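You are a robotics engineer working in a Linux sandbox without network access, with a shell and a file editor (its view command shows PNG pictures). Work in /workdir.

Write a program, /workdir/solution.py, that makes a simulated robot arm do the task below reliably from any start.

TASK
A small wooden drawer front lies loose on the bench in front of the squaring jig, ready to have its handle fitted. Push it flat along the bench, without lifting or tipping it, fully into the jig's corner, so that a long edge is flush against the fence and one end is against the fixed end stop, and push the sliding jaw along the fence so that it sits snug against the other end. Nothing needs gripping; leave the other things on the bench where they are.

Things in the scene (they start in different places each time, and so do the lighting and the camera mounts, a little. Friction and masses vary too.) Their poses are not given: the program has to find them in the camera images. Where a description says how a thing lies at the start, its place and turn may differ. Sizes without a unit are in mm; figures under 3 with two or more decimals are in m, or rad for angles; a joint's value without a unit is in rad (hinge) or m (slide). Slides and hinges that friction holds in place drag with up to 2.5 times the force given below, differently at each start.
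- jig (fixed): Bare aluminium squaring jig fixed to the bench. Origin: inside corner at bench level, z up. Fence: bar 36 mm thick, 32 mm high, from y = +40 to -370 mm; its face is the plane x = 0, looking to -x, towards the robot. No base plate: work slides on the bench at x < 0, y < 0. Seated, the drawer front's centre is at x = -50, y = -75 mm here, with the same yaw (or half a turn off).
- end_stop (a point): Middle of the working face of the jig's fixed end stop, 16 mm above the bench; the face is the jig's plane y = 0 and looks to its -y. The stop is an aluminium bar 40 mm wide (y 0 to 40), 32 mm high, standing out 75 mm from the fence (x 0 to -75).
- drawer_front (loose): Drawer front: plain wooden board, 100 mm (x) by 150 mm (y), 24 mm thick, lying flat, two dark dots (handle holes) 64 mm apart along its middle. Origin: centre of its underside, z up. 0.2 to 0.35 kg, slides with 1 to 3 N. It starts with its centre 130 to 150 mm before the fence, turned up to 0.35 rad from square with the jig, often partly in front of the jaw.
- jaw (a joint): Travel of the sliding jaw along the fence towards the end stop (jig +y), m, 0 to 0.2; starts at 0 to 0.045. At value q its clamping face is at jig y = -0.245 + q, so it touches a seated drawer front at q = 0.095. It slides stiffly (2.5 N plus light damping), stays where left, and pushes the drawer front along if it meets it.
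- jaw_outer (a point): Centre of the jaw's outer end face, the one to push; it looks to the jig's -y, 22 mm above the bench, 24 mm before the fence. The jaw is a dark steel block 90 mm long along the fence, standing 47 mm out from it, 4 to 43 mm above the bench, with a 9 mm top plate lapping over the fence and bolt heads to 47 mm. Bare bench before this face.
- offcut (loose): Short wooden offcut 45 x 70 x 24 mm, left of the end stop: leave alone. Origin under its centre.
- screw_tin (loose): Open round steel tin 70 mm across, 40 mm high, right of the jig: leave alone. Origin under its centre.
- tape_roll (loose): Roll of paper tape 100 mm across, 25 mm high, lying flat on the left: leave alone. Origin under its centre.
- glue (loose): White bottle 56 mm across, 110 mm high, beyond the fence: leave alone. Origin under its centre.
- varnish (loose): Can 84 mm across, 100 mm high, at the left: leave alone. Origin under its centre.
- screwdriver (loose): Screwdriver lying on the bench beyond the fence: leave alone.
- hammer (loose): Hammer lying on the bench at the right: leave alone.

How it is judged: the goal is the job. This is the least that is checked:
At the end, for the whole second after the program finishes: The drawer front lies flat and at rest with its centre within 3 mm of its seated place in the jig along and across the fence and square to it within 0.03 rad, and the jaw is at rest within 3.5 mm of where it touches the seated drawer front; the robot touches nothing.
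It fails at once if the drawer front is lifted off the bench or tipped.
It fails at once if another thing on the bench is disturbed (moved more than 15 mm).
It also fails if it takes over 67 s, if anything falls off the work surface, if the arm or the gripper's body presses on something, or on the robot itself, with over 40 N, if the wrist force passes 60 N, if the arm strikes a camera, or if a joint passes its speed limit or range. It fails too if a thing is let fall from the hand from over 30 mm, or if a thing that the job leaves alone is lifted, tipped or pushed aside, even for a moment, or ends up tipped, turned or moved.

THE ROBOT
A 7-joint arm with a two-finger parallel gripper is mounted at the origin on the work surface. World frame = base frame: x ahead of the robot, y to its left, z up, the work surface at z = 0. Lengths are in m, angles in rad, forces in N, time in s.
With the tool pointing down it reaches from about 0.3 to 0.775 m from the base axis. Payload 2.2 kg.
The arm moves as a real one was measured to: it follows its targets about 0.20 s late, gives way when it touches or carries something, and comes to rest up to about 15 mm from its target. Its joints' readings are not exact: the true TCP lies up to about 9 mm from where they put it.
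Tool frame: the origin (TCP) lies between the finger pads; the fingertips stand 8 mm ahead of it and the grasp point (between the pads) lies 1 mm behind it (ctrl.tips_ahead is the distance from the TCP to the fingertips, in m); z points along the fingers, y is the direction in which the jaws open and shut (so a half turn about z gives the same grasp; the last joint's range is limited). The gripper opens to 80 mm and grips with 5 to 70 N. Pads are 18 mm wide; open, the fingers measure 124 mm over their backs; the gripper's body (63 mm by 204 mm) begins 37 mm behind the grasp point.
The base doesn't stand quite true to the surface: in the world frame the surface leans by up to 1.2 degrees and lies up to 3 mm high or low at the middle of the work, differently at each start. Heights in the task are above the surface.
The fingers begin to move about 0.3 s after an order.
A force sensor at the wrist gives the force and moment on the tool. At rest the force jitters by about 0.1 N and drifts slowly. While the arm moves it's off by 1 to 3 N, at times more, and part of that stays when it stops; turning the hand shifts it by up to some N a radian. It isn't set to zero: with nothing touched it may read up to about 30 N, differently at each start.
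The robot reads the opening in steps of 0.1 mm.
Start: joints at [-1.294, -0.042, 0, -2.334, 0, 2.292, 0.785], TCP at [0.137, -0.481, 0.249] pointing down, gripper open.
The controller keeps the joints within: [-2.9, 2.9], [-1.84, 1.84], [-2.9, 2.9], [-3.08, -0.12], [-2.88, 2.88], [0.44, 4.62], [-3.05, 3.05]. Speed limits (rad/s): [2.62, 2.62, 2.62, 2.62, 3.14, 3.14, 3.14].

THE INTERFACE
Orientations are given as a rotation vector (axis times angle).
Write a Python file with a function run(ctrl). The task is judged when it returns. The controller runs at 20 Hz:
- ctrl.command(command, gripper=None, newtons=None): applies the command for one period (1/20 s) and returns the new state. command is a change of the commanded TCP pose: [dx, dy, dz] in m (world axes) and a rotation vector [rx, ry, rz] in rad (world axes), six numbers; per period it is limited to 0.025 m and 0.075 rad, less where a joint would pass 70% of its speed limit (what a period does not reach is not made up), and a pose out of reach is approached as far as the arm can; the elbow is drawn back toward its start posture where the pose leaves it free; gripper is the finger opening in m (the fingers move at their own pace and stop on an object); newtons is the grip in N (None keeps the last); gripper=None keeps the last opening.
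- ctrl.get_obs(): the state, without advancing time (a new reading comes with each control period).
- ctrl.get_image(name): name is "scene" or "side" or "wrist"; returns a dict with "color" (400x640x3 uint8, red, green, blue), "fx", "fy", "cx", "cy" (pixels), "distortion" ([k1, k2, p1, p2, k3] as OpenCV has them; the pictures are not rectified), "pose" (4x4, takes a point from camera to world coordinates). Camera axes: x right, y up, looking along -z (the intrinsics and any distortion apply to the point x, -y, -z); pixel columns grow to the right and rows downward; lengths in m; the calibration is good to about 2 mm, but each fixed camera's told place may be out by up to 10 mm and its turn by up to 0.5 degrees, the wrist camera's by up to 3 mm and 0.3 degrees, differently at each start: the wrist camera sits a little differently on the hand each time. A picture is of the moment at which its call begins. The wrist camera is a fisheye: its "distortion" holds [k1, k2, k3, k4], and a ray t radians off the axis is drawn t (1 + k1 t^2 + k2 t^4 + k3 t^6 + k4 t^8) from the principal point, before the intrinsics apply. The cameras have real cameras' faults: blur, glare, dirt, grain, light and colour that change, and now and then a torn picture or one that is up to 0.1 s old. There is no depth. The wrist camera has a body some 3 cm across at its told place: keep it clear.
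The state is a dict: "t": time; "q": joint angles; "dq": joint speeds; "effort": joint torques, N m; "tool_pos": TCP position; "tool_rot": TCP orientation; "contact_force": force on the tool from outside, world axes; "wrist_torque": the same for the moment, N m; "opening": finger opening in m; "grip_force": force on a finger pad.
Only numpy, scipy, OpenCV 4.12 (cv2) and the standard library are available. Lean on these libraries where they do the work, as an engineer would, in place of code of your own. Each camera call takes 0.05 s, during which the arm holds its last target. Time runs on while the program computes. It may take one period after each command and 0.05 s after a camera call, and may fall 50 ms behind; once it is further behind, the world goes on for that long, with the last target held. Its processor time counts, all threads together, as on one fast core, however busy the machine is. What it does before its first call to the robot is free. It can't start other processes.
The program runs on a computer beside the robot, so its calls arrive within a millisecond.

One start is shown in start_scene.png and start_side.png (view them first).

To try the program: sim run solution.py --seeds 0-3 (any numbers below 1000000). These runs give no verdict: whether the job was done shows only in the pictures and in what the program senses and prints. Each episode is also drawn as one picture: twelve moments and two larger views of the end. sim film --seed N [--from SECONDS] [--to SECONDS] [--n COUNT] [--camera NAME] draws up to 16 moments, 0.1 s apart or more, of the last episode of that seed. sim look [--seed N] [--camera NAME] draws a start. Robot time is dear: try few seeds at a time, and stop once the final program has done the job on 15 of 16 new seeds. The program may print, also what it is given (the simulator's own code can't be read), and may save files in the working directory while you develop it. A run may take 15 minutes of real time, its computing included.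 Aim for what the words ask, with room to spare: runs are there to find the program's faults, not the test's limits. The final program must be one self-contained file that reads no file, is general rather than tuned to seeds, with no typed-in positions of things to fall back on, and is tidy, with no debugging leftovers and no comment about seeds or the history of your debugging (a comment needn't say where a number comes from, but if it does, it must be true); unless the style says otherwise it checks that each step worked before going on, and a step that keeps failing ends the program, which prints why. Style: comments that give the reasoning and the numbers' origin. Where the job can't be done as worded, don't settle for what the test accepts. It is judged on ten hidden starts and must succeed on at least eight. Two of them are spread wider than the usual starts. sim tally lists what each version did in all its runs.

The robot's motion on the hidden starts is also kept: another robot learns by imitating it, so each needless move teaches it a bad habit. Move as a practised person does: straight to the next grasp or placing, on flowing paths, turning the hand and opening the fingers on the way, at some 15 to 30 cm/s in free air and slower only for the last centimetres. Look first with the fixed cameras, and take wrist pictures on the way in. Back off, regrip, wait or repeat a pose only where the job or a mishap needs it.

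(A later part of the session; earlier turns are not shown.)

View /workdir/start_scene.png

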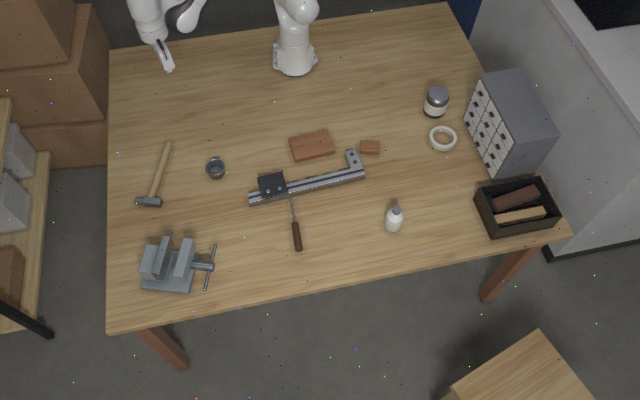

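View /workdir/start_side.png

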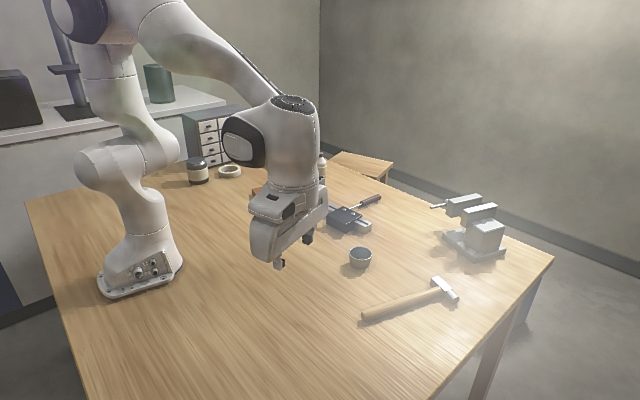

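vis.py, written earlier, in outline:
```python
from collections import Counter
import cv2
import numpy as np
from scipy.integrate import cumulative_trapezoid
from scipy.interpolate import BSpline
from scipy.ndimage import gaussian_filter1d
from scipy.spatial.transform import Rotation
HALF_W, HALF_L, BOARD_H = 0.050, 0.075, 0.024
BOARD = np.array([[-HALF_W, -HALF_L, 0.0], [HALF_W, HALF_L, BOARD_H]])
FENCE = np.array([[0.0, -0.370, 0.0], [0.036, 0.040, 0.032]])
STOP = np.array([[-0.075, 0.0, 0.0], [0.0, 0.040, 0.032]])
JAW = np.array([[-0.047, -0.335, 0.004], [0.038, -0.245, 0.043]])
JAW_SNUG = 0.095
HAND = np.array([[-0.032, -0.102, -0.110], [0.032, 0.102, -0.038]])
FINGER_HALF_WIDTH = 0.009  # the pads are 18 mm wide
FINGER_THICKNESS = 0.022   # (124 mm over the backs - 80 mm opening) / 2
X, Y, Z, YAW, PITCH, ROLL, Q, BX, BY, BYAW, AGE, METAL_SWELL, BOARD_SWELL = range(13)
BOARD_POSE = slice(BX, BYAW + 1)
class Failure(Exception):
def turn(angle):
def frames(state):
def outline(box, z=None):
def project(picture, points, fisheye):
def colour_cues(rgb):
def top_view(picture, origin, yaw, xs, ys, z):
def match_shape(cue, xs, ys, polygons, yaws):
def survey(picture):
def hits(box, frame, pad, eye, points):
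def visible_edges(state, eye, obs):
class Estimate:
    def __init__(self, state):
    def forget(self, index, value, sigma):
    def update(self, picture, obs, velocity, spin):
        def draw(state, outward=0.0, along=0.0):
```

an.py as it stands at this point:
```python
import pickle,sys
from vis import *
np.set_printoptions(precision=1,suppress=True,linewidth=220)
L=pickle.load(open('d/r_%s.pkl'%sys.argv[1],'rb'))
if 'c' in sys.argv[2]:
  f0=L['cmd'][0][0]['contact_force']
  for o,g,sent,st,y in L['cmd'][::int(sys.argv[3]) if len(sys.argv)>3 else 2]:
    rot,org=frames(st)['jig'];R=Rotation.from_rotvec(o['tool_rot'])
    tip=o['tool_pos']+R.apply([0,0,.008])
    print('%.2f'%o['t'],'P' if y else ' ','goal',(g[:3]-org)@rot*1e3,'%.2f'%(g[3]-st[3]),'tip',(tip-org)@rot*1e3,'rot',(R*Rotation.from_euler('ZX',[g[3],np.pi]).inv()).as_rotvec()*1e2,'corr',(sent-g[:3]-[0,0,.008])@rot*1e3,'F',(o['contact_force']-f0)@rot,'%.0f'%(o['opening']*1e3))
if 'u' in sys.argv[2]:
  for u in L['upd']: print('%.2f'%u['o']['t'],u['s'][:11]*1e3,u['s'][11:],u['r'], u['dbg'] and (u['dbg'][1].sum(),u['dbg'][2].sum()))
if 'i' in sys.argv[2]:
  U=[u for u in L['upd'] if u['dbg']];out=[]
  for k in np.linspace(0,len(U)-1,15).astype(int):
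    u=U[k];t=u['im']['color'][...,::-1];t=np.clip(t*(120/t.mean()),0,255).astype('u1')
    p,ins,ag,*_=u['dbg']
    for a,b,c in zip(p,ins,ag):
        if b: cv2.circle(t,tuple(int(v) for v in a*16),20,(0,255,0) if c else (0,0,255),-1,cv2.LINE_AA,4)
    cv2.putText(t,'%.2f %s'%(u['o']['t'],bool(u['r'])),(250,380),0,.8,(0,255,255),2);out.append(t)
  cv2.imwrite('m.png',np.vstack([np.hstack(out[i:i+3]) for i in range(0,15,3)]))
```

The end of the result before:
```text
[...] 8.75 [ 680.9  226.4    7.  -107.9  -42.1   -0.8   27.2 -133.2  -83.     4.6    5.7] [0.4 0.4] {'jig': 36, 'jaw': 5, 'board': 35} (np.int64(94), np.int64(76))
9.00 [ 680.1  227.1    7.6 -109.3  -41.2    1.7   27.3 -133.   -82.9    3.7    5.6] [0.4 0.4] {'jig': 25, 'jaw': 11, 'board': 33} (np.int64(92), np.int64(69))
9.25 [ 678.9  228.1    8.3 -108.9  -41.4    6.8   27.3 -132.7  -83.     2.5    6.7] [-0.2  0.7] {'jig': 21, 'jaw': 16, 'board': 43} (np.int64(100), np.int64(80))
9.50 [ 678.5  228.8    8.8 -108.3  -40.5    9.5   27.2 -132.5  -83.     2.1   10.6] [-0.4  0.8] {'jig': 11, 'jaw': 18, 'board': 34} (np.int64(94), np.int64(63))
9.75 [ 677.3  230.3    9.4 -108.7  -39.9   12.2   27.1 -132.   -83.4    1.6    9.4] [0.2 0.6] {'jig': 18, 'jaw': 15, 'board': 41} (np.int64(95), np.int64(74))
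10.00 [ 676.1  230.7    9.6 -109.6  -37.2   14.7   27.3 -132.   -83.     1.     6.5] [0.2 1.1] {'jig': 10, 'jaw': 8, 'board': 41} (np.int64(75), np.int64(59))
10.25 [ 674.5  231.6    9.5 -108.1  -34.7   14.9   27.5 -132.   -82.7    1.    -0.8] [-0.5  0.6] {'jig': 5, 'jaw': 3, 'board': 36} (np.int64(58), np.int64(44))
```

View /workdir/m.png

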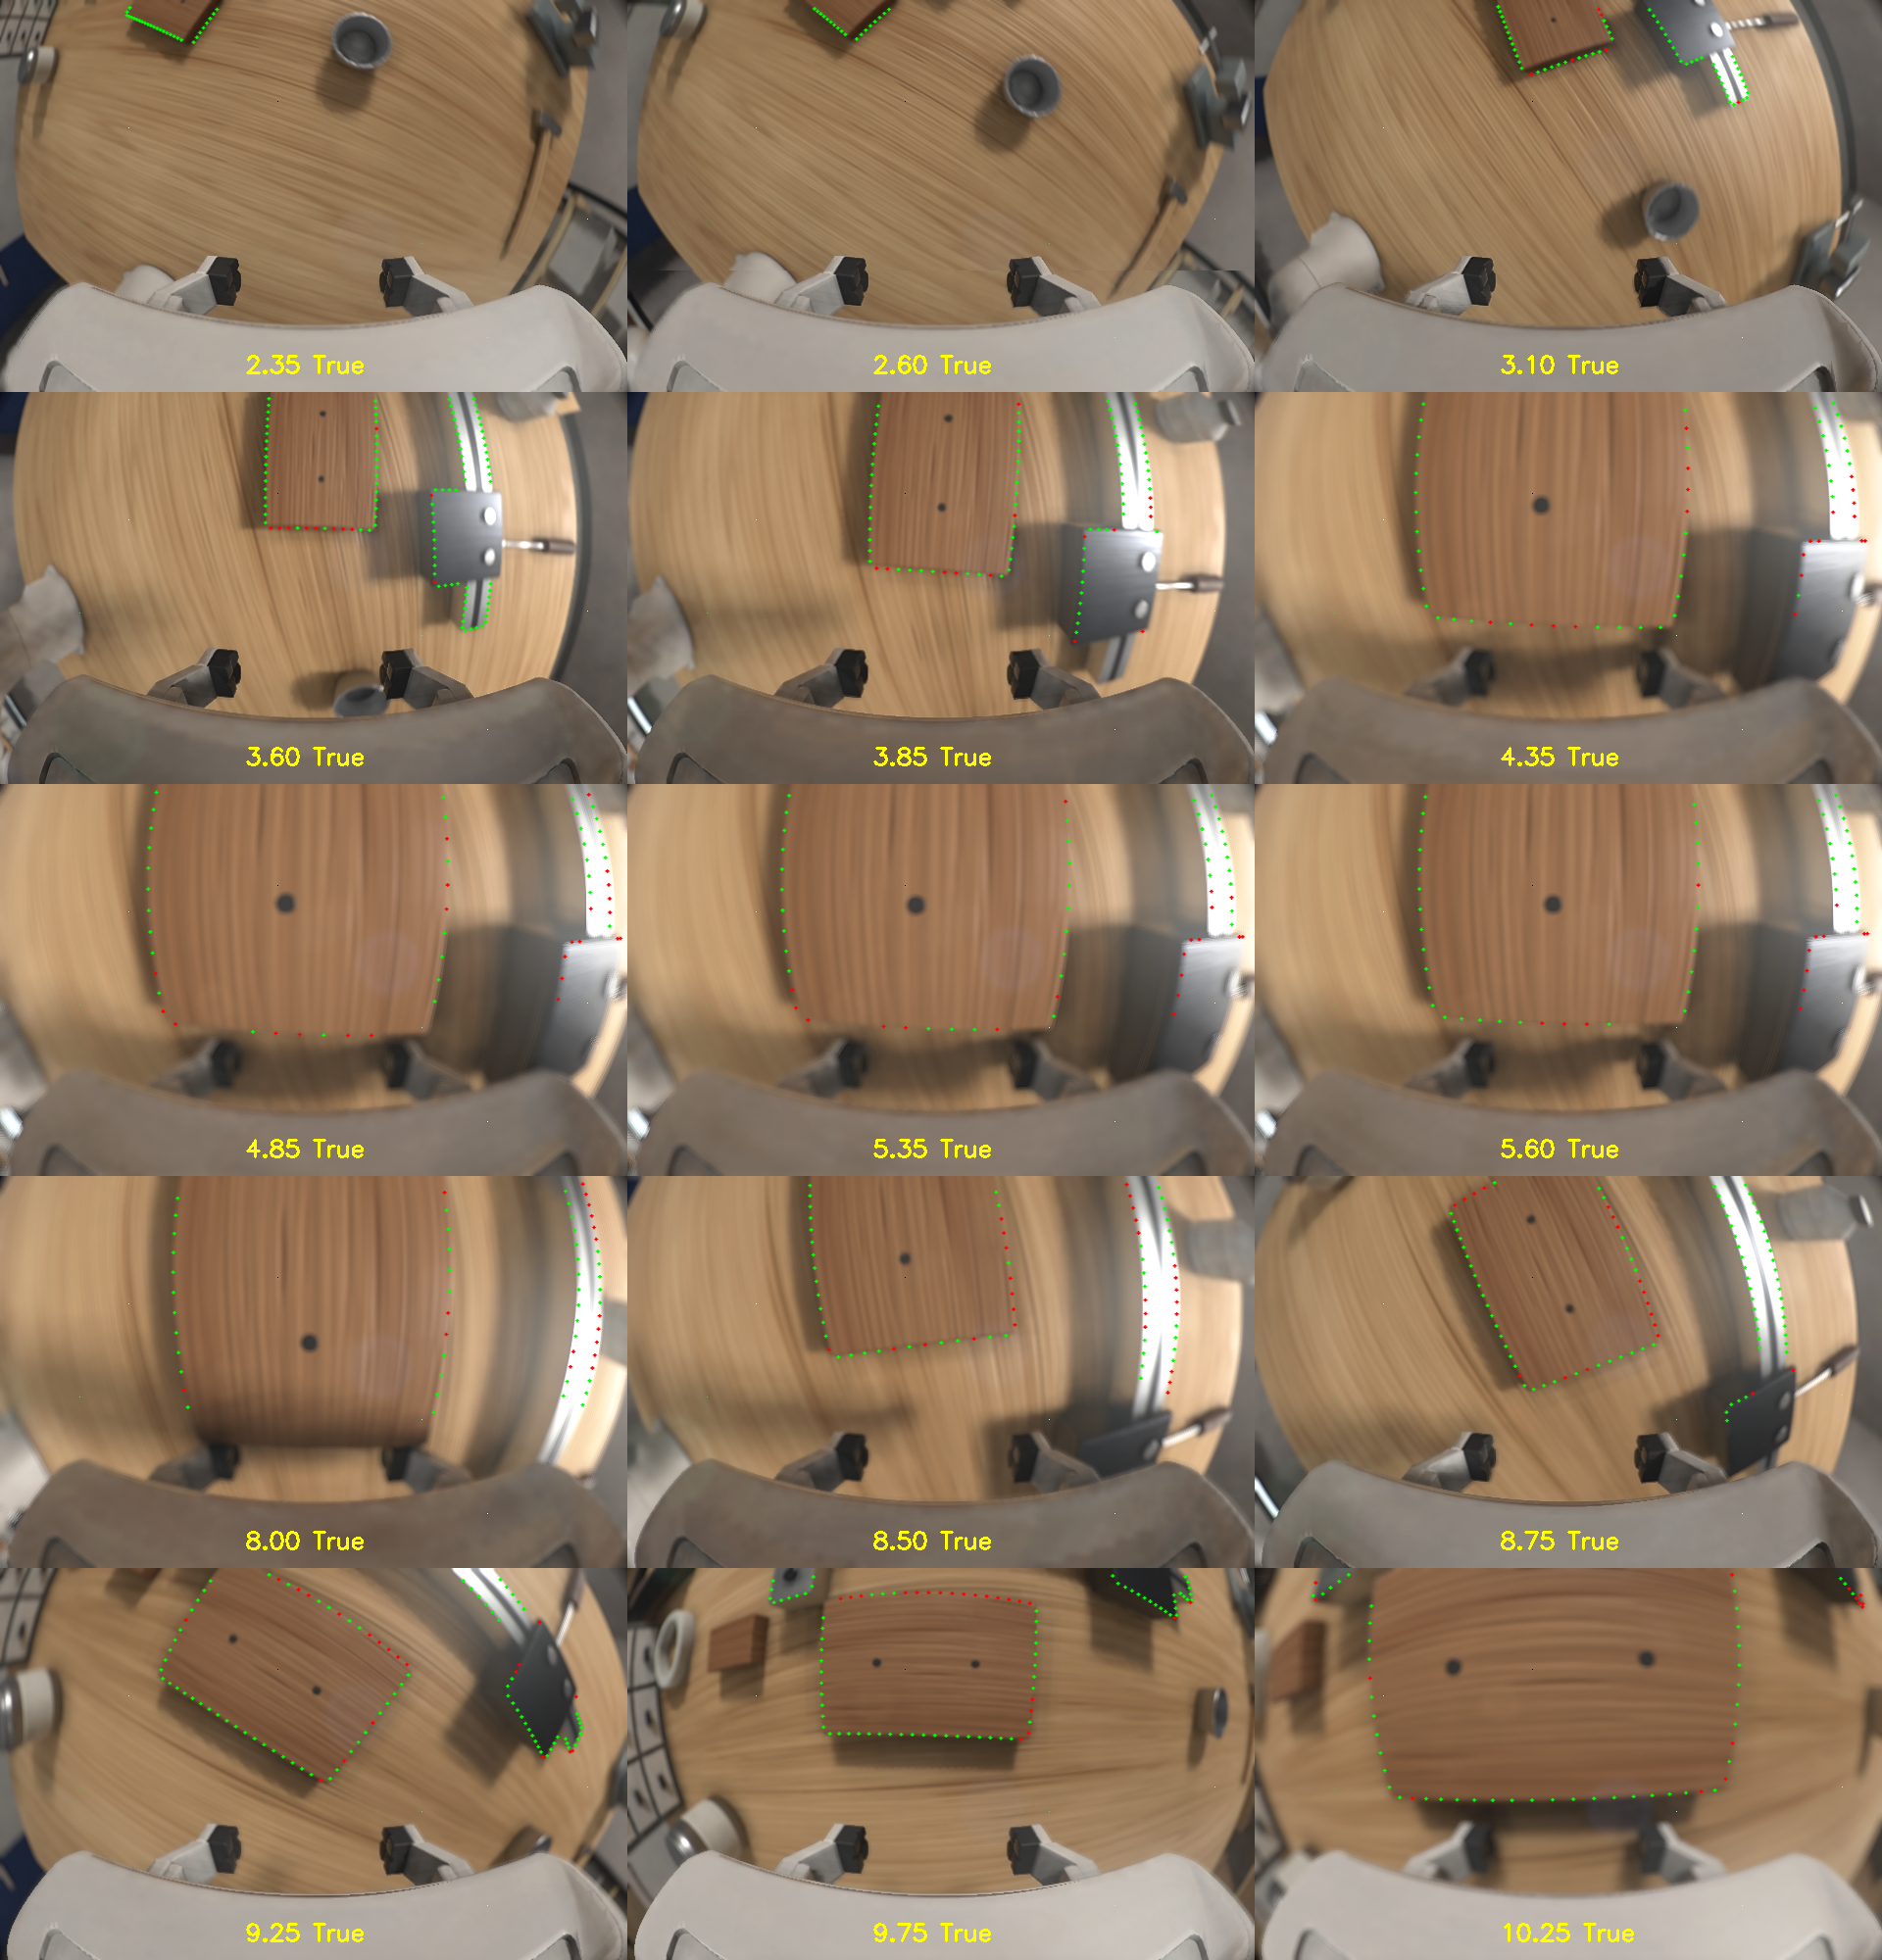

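```bash
cd /workdir; cat > ba.py <<'E'
import pickle,sys,vis
from vis import *
from scipy.optimize import least_squares
np.set_printoptions(precision=2,suppress=True,linewidth=220)
L=pickle.load(open('d/r_%s.pkl'%sys.argv[1],'rb'))
F=[]
for u in L['upd']:
    if not u['dbg'] or u['dbg'][1].sum()<50: continue
    e=Estimate(u['s'].copy()); e.cov=np.diag(np.square([.004,.004,.004,.02,.02,.02,.002,.002,.002,.02,0,0,0]))
    ed=visible_edges(e.state,u['im']['pose'][:3,3],u['o'])
    e.update(u['im'],u['o'],u['v']*0,u['w']*0)
    p,ins,ag,seen,use,st=e.dbg
    print('%.2f'%u['o']['t'],st[:10]*1e3,st[11:],ins.sum(),ag.sum(), np.linalg.norm(u['v']).round(2))
    F.append((u,ed,seen,use&(np.linalg.norm(seen-p,axis=1)<4),st))
def res(x,show=False):
    out=[]
    for i,(u,ed,seen,use,st) in enumerate(F):
        im=dict(u['im']);im['fx']*=1+x[0];im['fy']*=1+x[1];im['cx']+=x[2]*100;im['cy']+=x[3]*100;im['distortion']=im['distortion']+[x[4],0,0,0]
        s=st.copy();s[:6]+=x[14+8*i:20+8*i];s[Q]=x[5];s[BOARD_POSE]=x[6:9] if u['o']['t']<7 else x[9:12]
        w=frames(s)
        d=lambda o,a:project(im,np.vstack([(p+o*oo+a*aa)@w[n][0].T+w[n][1] for n,p,oo,aa in ed]),True)[0]
        b=np.concatenate([[n=='board']*len(p) for n,p,_,_ in ed]).astype(bool)
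        P=d(0,0);t=d(0,1e-4)-P;t/=np.linalg.norm(t,axis=1,keepdims=True)+1e-12;n=t[:,::-1]*[1,-1];n*=np.sign(((d(1e-4,0)-P)*n).sum(1))[:,None]
        r=((seen-P)*n).sum(1)-100*np.where(b,x[21+8*i],x[20+8*i])
        out+= [r[use],x[20+8*i:22+8*i]*100]
        if show: print('%.2f'%u['o']['t'],s[:6]*1e3,x[20+8*i:22+8*i]*100,r[use].std().round(2))
    return np.concatenate(out+[x[:5]*PW,x[12:14]])
for PW in (1e5,1):
    x=np.zeros(14+8*len(F));x[5]=F[0][4][Q];x[6:9]=F[0][4][BOARD_POSE];x[9:12]=F[-1][4][BOARD_POSE]
    r=least_squares(res,x,loss='soft_l1',f_scale=.7,x_scale='jac',max_nfev=12);print(r.cost,r.x[:12]*1e3);res(r.x,True)
E
python3 ba.py 146192
```

```text
3.10 [ 673.33  222.21   -0.11  -76.27  -11.02   -6.78   29.93 -134.12 -169.17 -164.67] [ 0.37 -0.48] 61 56 0.19
3.35 [ 679.92  222.68    2.83  -95.25  -31.27   -2.19   28.06 -135.87 -168.21 -154.25] [ 0.02 -0.77] 85 83 0.19
3.60 [ 682.33  222.37    3.3  -101.87  -40.82   -0.31   27.98 -136.8  -169.52 -147.4 ] [-0.02 -0.42] 108 102 0.21
3.85 [ 681.66  222.24    2.11 -104.89  -40.71  -10.7    27.84 -136.92 -169.46 -146.85] [ 0.58 -0.28] 87 75 0.26
4.10 [ 680.53  223.81    1.71 -107.27  -41.39  -19.53   27.37 -136.88 -169.28 -143.28] [1.38 0.05] 69 51 0.18
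4.35 [ 679.89  224.92    2.75 -110.83  -43.39  -20.49   26.84 -136.48 -169.64 -138.32] [2.07 0.09] 62 45 0.06
4.60 [ 679.93  225.34    4.24 -112.18  -42.01  -14.3    26.91 -136.45 -169.6  -139.78] [2.75 0.14] 54 38 0.02
4.85 [ 679.36  225.69    5.03 -111.84  -43.67  -11.53   26.88 -135.89 -169.87 -141.96] [2.78 0.14] 54 38 0.0
5.10 [ 679.15  225.89    5.61 -111.16  -43.53   -8.57   26.74 -135.81 -169.78 -139.9 ] [2.75 0.14] 55 41 0.01
5.35 [ 679.4   225.84    5.05 -112.84  -43.38  -11.4    26.52 -135.57 -169.75 -140.49] [2.3  0.16] 57 39 0.02
5.60 [ 679.21  225.71    5.07 -111.28  -43.99  -11.07   26.57 -135.82 -169.99 -138.28] [2.22 0.08] 59 47 0.01
7.75 [ 679.56  226.26    8.09 -109.14  -43.07    6.99   27.32 -133.88  -85.74    2.97] [1.94 0.05] 58 42 0.06
8.00 [ 679.43  226.22    8.17 -107.32  -42.45    7.63   27.42 -133.59  -85.75    0.94] [1.98 0.06] 58 45 0.01
8.25 [ 680.08  227.14    8.34 -110.41  -44.07    6.19   27.22 -133.93  -82.66    8.2 ] [ 1.93 -0.01] 67 48 0.13
8.50 [ 681.17  226.18    8.67 -113.68  -44.23    8.22   27.25 -133.73  -83.09    9.54] [0.95 0.03] 71 53 0.21
8.75 [ 680.58  226.16    8.49 -112.11  -39.22    8.47   27.09 -132.98  -82.94    0.78] [ 0.45 -0.07] 93 75 0.21
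9.00 [ 680.11  226.23    9.57 -110.89  -36.87   16.07   26.96 -133.19  -82.75   -6.67] [ 0.61 -0.46] 91 78 0.05
9.25 [ 679.03  227.31   11.07 -113.95  -42.95   18.01   27.13 -132.42  -83.08   -3.26] [ 0.02 -0.03] 99 82 0.1
9.50 [ 677.96  227.74   10.68 -116.62  -34.54   17.61   27.04 -131.83  -82.87    3.21] [-0.03  0.03] 94 70 0.15
9.75 [ 676.59  229.14    9.86 -114.78  -31.19   17.99   26.9  -131.29  -82.93    3.03] [ 0.12 -0.09] 95 76 0.08
10.00 [ 675.13  230.23    7.93 -107.68  -22.18   19.07   27.55 -131.44  -82.26   -1.07] [0.1  0.18] 75 61 0.19
10.25 [ 674.23  231.89    8.28 -105.19  -26.26    9.44   27.57 -132.04  -82.27    4.93] [-0.64  0.18] 57 47 0.14
347.4809789936819 [   0.     -0.     -0.      0.     -0.     28.31 -136.19 -168.35 -138.79 -131.42  -81.84   -8.02]
3.10 [679.58 220.65  -7.76 -95.06 -36.85 -33.14] [-0.19  0.25] 0.6
3.35 [ 681.62  221.82    2.99 -103.29  -43.73   -5.91] [-0.3  -0.67] 0.58
3.60 [681.37 222.07   4.86 -99.62 -50.99   3.09] [-0.24 -0.17] 0.9
3.85 [ 681.98  220.34   -0.56 -110.42  -53.3   -33.45] [ 0.55 -0.11] 0.83
4.10 [ 680.22  222.52    0.26 -109.91  -50.34  -32.31] [1.45 0.37] 0.96
4.35 [ 679.65  223.52    1.97 -111.78  -46.6   -26.51] [2.1  0.27] 0.84
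4.60 [ 679.72  223.93    3.91 -113.6   -47.29  -18.69] [2.71 0.6 ] 0.87
4.85 [ 679.76  223.92    4.23 -113.85  -47.04  -17.15] [2.84 0.55] 0.87
5.10 [ 679.67  224.12    5.35 -113.07  -44.82  -10.02] [3.01 0.46] 0.83
5.35 [ 680.52  223.73    4.27 -116.72  -44.46  -14.87] [2.59 0.67] 0.92
5.60 [ 679.68  223.77    5.03 -112.71  -42.09   -9.85] [2.62 0.13] 0.74
7.75 [676.92 234.4   10.3  -98.59 -53.78  13.73] [ 1.94 -0.  ] 0.97
8.00 [677.14 232.63   9.67 -99.15 -51.21  12.91] [ 1.97 -0.  ] 0.76
8.25 [676.99 228.25  10.69 -99.07 -45.26  18.12] [ 2.27 -0.99] 1.0
8.50 [ 677.86  227.31   12.17 -100.21  -56.02   24.05] [ 0.65 -0.1 ] 1.19
8.75 [ 678.29  225.98   11.34 -105.78  -21.32   21.97] [ 0.73 -2.22] 0.8
9.00 [ 677.33  225.78   12.54 -105.19  -14.8    27.03] [ 1.14 -3.44] 0.96
9.25 [ 677.36  226.69   13.19 -108.68  -42.94   25.83] [ 0.07 -1.01] 0.9
9.50 [ 676.44  227.4    14.91 -110.42  -35.2    33.19] [ 0.35 -1.73] 1.09
9.75 [ 676.01  228.55   11.01 -110.51  -28.64   23.79] [ 0.42 -0.74] 1.08
10.00 [ 674.5   230.37    6.93 -103.     -6.18   20.31] [ 0.42 -0.54] 0.88
10.25 [672.89 232.44   8.24 -95.93 -21.47  16.93] [-1.49  0.13] 0.96
348.45736264415495 [   3.84   -1.32   -2.31    5.83   -0.16   28.07 -135.36 -168.99 -139.99 -132.19  -82.25   -4.77]
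3.10 [677.16 222.92  -2.75 -85.15 -33.65 -14.22] [-0.14 -0.18] 0.66
3.35 [ 680.95  223.01    4.6  -102.14  -40.06   -0.42] [-0.32 -1.02] 0.57
3.60 [ 681.04  222.97    5.26 -100.72  -46.59    4.12] [-0.29 -0.56] 0.89
3.85 [ 681.08  221.56    0.66 -109.07  -46.68  -26.72] [ 0.5  -0.78] 0.83
4.10 [ 679.49  223.44    0.81 -109.21  -48.97  -29.06] [ 1.26 -0.21] 0.98
4.35 [ 678.9   224.37    2.46 -111.13  -47.46  -22.69] [1.92 0.18] 0.84
4.60 [ 678.96  224.73    4.22 -112.86  -47.45  -15.54] [2.55 0.44] 0.87
4.85 [ 678.92  224.76    4.59 -112.71  -47.42  -13.78] [2.66 0.45] 0.88
5.10 [ 678.88  224.95    5.55 -112.12  -45.62   -7.67] [2.82 0.43] 0.83
5.35 [ 679.63  224.59    4.65 -115.4   -45.39  -11.65] [2.38 0.59] 0.93
5.60 [ 678.9   224.65    5.18 -111.77  -43.4    -7.83] [2.43 0.17] 0.75
7.75 [677.39 229.47   9.41 -99.36 -47.85  17.23] [ 2.06 -0.03] 0.85
8.00 [ 678.41  233.33    8.78 -101.98  -46.07   14.59] [ 2.02 -0.05] 0.78
8.25 [ 678.26  228.      9.71 -103.21  -42.59   17.99] [ 2.29 -0.7 ] 0.99
8.50 [ 678.56  227.16   11.22 -103.04  -58.01   22.74] [ 0.57 -0.39] 1.28
8.75 [ 679.93  225.74    9.85 -111.5   -24.06   19.86] [ 0.67 -1.57] 0.89
9.00 [ 679.2   225.63   11.38 -111.22  -20.13   25.98] [ 1.01 -2.53] 0.97
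9.25 [ 678.96  226.63   12.79 -112.61  -46.92   27.7 ] [ 0.03 -0.61] 0.95
9.50 [ 678.01  227.29   13.3  -113.7   -37.98   30.4 ] [ 0.15 -1.05] 1.11
9.75 [ 677.4   228.55    9.75 -111.35  -29.82   21.81] [ 0.44 -0.27] 1.1
10.00 [ 675.82  230.34    6.03 -104.64   -9.77   17.94] [0.41 0.05] 0.9
10.25 [673.86 232.36   7.59 -98.36 -23.58  14.44] [-1.46  0.52] 0.96
```

```bash
cd /workdir; cat > z.py <<'E'
import pickle,sys
from vis import *
L=pickle.load(open('d/r_%s.pkl'%sys.argv[1],'rb'));out=[]
for T,(x0,y0) in zip((3.6,9.75),((250,0),(130,0))):
    u=min(L['upd'],key=lambda u:abs(u['o']['t']-T));w=frames(u['s']);k=5
    t=cv2.resize(u['im']['color'][...,::-1],None,fx=k,fy=k,interpolation=cv2.INTER_CUBIC)
    def dr(P,n,c):
        P=P@w[n][0].T+w[n][1];P=P+u['s'][AGE]*(u['v']+np.cross(u['w'],P-u['o']['tool_pos']))
        for a in project(u['im'],P,True)[0]: cv2.circle(t,tuple(int(v) for v in ((a+.5)*k-.5)*16),20,c,-1,cv2.LINE_AA,4)
    for n,b in [("jig", FENCE), ("jig", STOP), ("jaw", JAW), ("board", BOARD)]:
        for z,c in ((b[1,2],(0,255,0)),(b[0,2],(255,0,0))):
            o=outline(b,z)
            for a,bb in zip(o,np.roll(o,1,0)): dr(np.linspace(a,bb,20),n,c)
    dr(np.array([[0,.032,.024],[0,-.032,.024]]),'board',(0,0,255))
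    out.append(t[y0*k:(y0+(260 if T<5 else 180))*k,x0*k:(x0+330)*k])
cv2.imwrite('m.png',np.vstack(out))
E
python3 z.py 146192; python3 an.py 146192 c 1 | tail -6
```

View /workdir/m.png

```text
10.00   goal [-205.1  -83.6   27.8] 0.00 tip [-214.4  -88.    61.4] rot [ 0.3 -0.6 -2.5] corr [  4.    4.9 -16.5] F [-1.5  0.4  2.3] 68
10.10   goal [-204.8  -83.7   19. ] 0.00 tip [-212.6  -87.4   40.4] rot [-0.3 -0.2 -2.3] corr [  4.8   5.8 -15. ] F [ 0.7 -0.6 -0.6] 68
10.15   goal [-204.8  -83.5   16. ] 0.00 tip [-211.4  -86.8   30.7] rot [-0.6  0.1 -2.2] corr [  5.5   6.1 -13.7] F [-0.6  0.2 -1.1] 68
10.20   goal [-204.9  -83.4   13.7] 0.00 tip [-210.2  -85.9   22.2] rot [-0.7  0.3 -2. ] corr [  6.1   6.3 -11.8] F [-0.7 -1.  -0.5] 68
10.25   goal [-204.9  -83.3   12. ] 0.00 tip [-209.1  -84.9   15.2] rot [-0.8  0.4 -1.9] corr [ 6.5  6.1 -9.6] F [ 0.1 -1.2 -0.4] 68
10.35   goal [-204.5  -83.3   11.8] 0.00 tip [-206.7  -83.1    5.7] rot [-0.6  0.5 -1.8] corr [ 5.9  5.2 -6. ] F [-10.2  -8.5  32.4] 68
```

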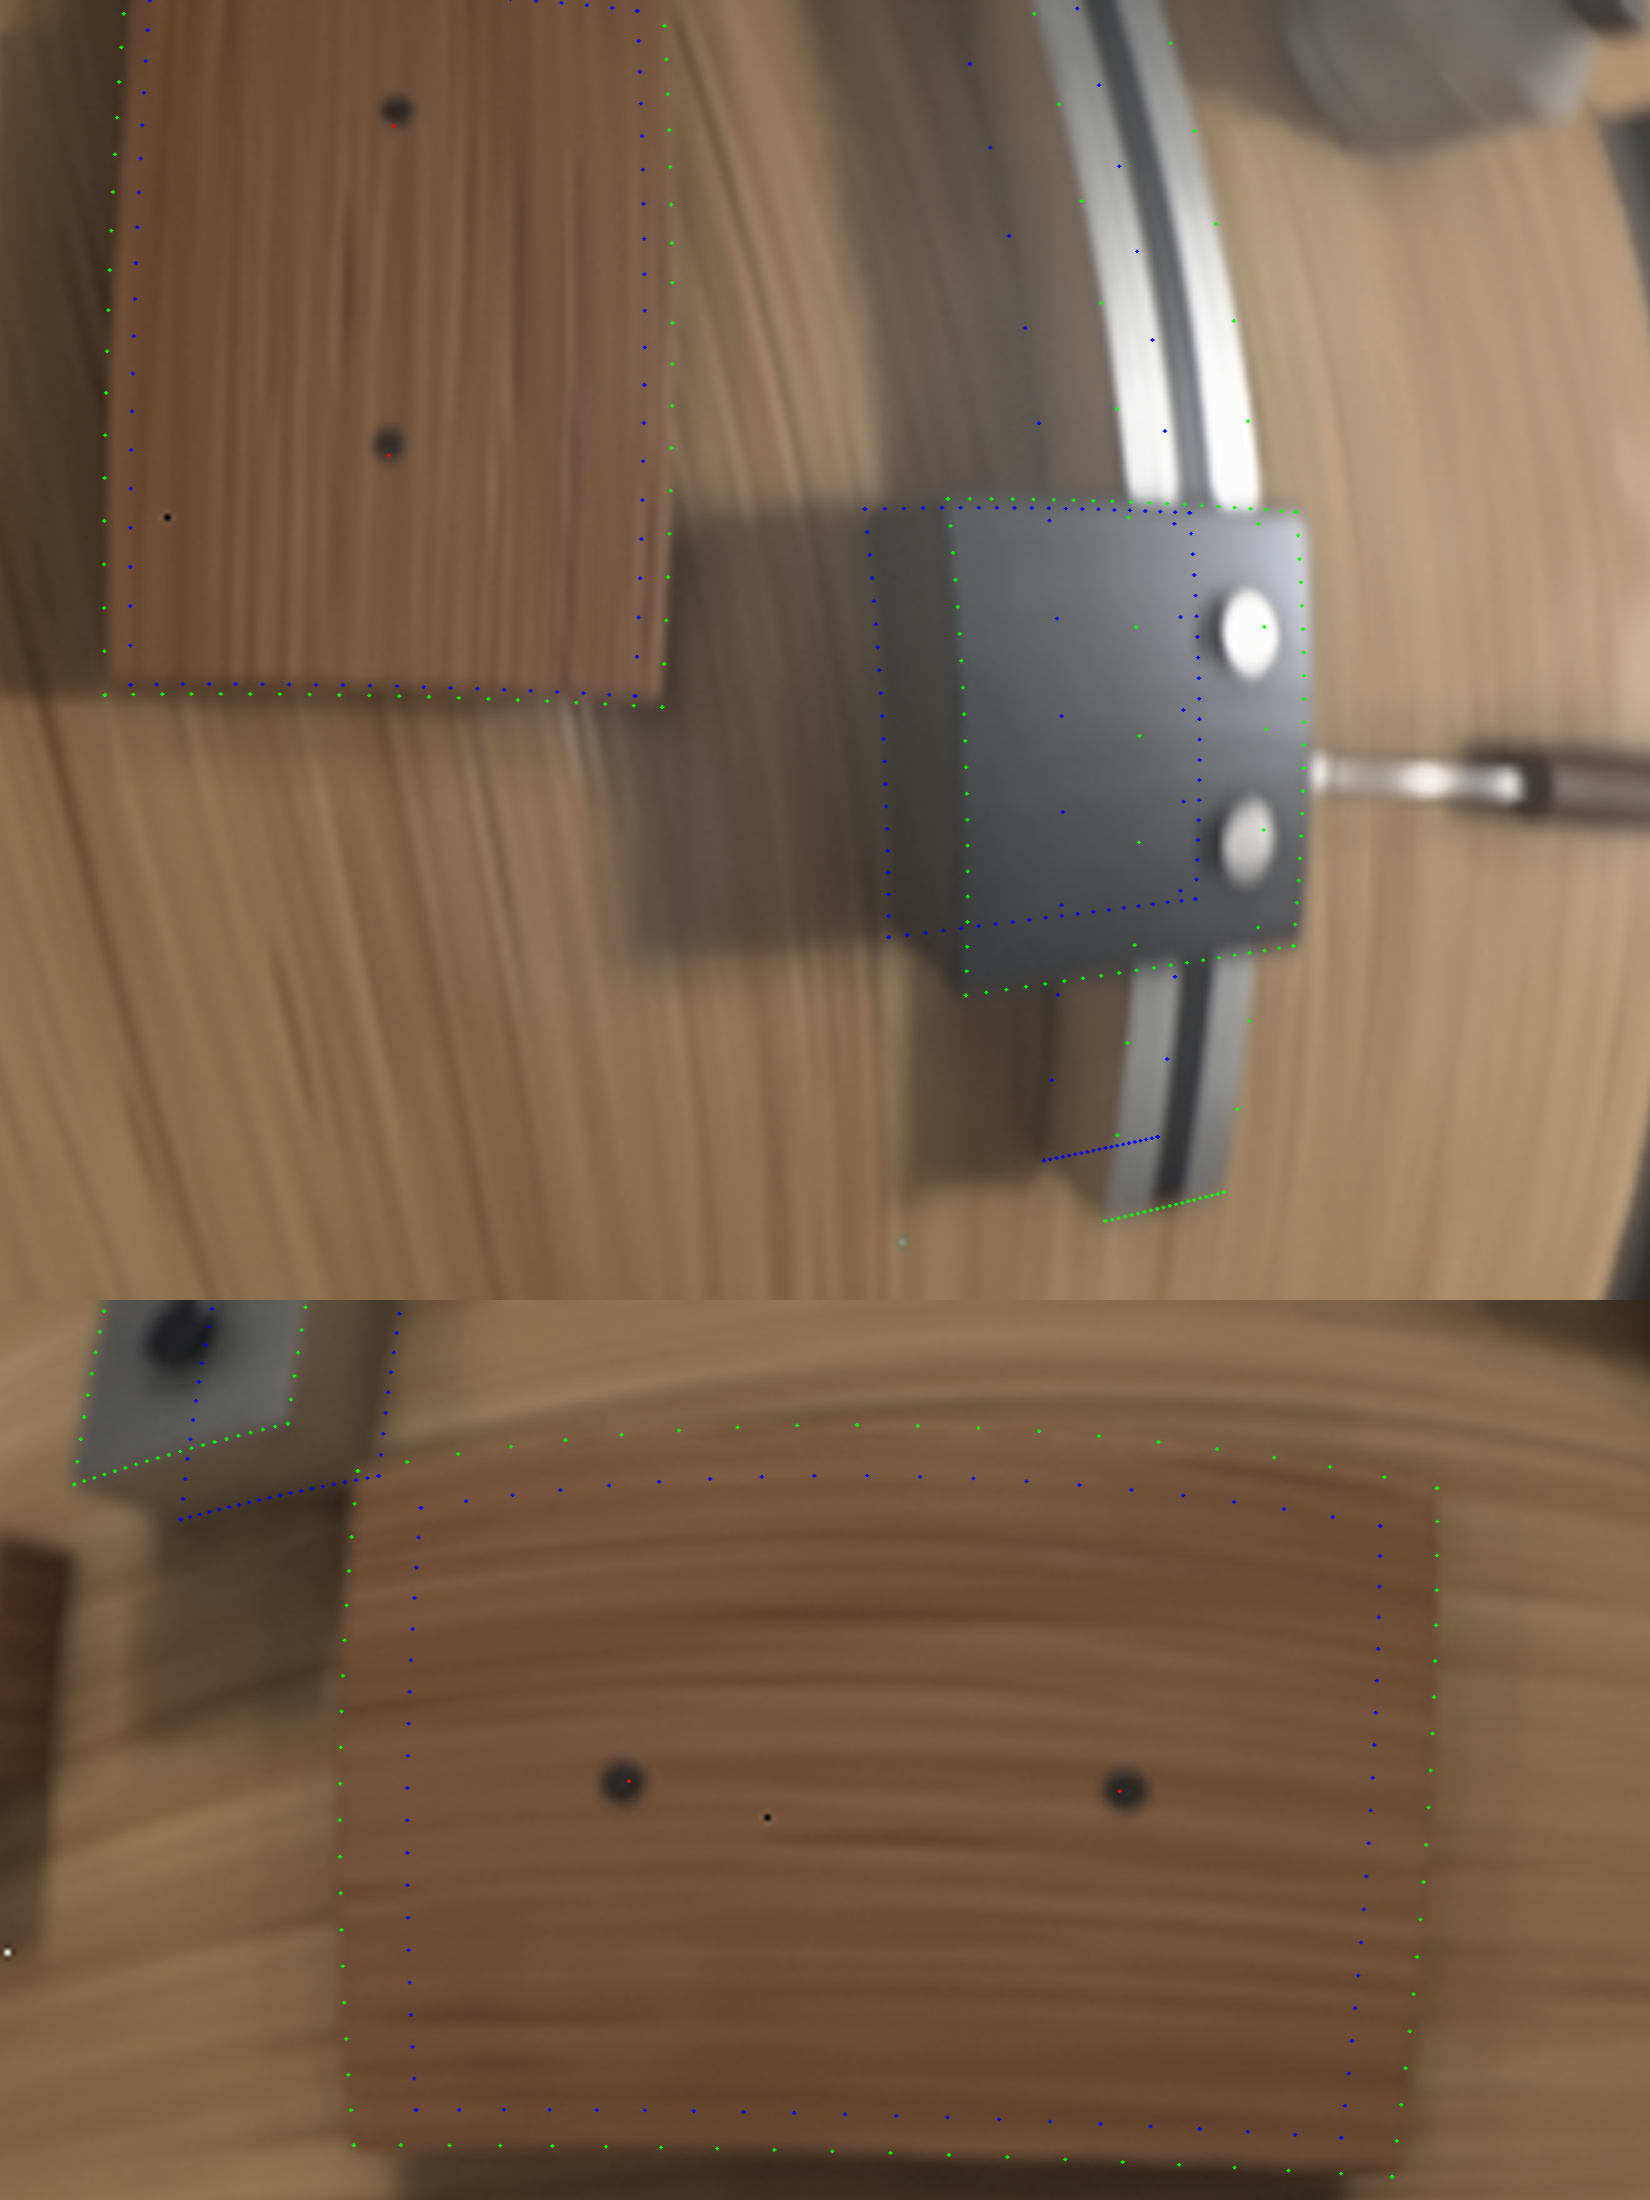

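```bash
cd /workdir; cat > dots.py <<'E'
import pickle,sys,glob
from vis import *
from scipy.optimize import least_squares
np.set_printoptions(precision=2,suppress=True,linewidth=220)
def top(im,s,z=.024):
    w=frames(s)['board'];X,Y=np.meshgrid(np.arange(-70,70.01,.25),np.arange(-95,95.01,.25),indexing='ij')
    P=np.stack([X/1e3,Y/1e3,0*X+z],-1)@w[0].T+w[1];uv,ins=project(im,P,True)
    return cv2.remap(im['color'],uv.astype('f4'),None,cv2.INTER_CUBIC),ins
def meas(im,s):
    t,ins=top(im,s);g=cv2.GaussianBlur(t[...,0].astype('f4'),(0,0),5);D=[]
    for y in (-32,32):
        c=(y+95)*4
        if not ins[280-20:280+20,c-20:c+20].all(): D.append([np.nan]*2);continue
        r=g[250:311,c-30:c+31];i,j=np.unravel_index(r.argmin(),r.shape);m=np.maximum((np.median(r)+r.min())/2-r,0);I,J=np.mgrid[:61,:61]
        D.append([((I*m).sum()/m.sum()-30)/4,y+((J*m).sum()/m.sum()-30)/4])
    red=colour_cues(t)[1];E=[]
    for prof,c,h in ((red[:,250:510].mean(1),280,50),(red[180:380].mean(0),380,75)):
        d=np.abs(gaussian_filter1d(prof,3,order=1))
        for sg in (-1,1):
            k=c+sg*h*4;E.append((k-24+d[k-24:k+25].argmax()-c)/4)
    return np.array(D).ravel(),np.array(E),t
L=pickle.load(open('d/r_146192.pkl','rb'));out=[]
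for u in L['upd'][4:]:
    D,E,t=meas(u['im'],u['s']);print('%.2f'%u['o']['t'],D,'%.2f'%(D[3]-D[1]),E,E[1]-E[0],E[3]-E[2],'h %.0f'%(u['im']['pose'][2,3]*1e3))
    if u['o']['t']>8.9: out.append(t[...,::-1])
cv2.imwrite('m.png',np.vstack([np.hstack(out[i:i+2]) for i in (0,2,4)]))
E
python3 dots.py
```

View /workdir/m.png

```text
3.35 [  0.58 -31.88    nan    nan] nan [-50.25  49.75 -78.5   69.  ] 100.0 147.5 h 262
3.60 [ -0.05 -31.26   0.69  34.33] 65.59 [-51.   49.5 -76.   69. ] 100.5 145.0 h 242
3.85 [ -0.33 -30.26   0.51  35.14] 65.40 [-51.    49.75 -74.25  69.  ] 100.75 143.25 h 187
4.10 [ -0.16 -31.28    nan    nan] nan [-52.25  50.75 -75.    69.  ] 103.0 144.0 h 130
4.35 [ -0.16 -32.23    nan    nan] nan [-52.    50.5  -75.25  69.  ] 102.5 144.25 h 105
4.60 [ -0.46 -32.25    nan    nan] nan [-53.    50.25 -75.    69.  ] 103.25 144.0 h 96
4.85 [  0.35 -32.4     nan    nan] nan [-51.    49.75 -74.25  69.  ] 100.75 143.25 h 96
5.10 [  0.49 -32.59    nan    nan] nan [-51.    49.75 -74.25  69.  ] 100.75 143.25 h 96
5.35 [  0.56 -32.86    nan    nan] nan [-50.75  50.   -74.5   69.  ] 100.75 143.5 h 100
5.60 [  0.65 -32.88    nan    nan] nan [-50.5   50.   -74.75  69.  ] 100.5 143.75 h 103
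7.75 [  0.85 -37.54    nan    nan] nan [-50.75  50.5  -79.    69.  ] 101.25 148.0 h 106
8.00 [  0.98 -28.03    nan    nan] nan [-50.5  50.5 -69.5  69. ] 101.0 138.5 h 105
8.25 [  0.99 -32.05    nan    nan] nan [-50.5   51.   -74.25  69.  ] 101.5 143.25 h 106
8.50 [  0.64 -30.83    nan    nan] nan [-50.75  51.25 -74.75  69.  ] 102.0 143.75 h 145
8.75 [ -0.23 -31.65  -0.04  34.82] 66.47 [-51.25  49.25 -75.    78.  ] 100.5 153.0 h 184
9.00 [  0.26 -32.91   0.8   32.53] 65.43 [-50.75  50.   -75.75  75.5 ] 100.75 151.25 h 179
9.25 [  0.08 -32.37   0.49  33.5 ] 65.87 [-51.    49.75 -75.75  76.25] 100.75 152.0 h 182
9.50 [ -0.65 -32.43  -0.49  33.32] 65.76 [-52.   48.5 -75.5  76.5] 100.5 152.0 h 190
9.75 [ -0.15 -32.6   -0.14  32.85] 65.45 [-51.5   49.25 -75.5   75.75] 100.75 151.25 h 188
10.00 [  0.4  -32.63   0.01  32.66] 65.30 [-51.  52. -75.  75.] 103.0 150.0 h 153
10.25 [  1.1  -33.26   0.77  32.76] 66.02 [-51.    44.   -74.75  74.75] 95.0 149.5 h 107
```

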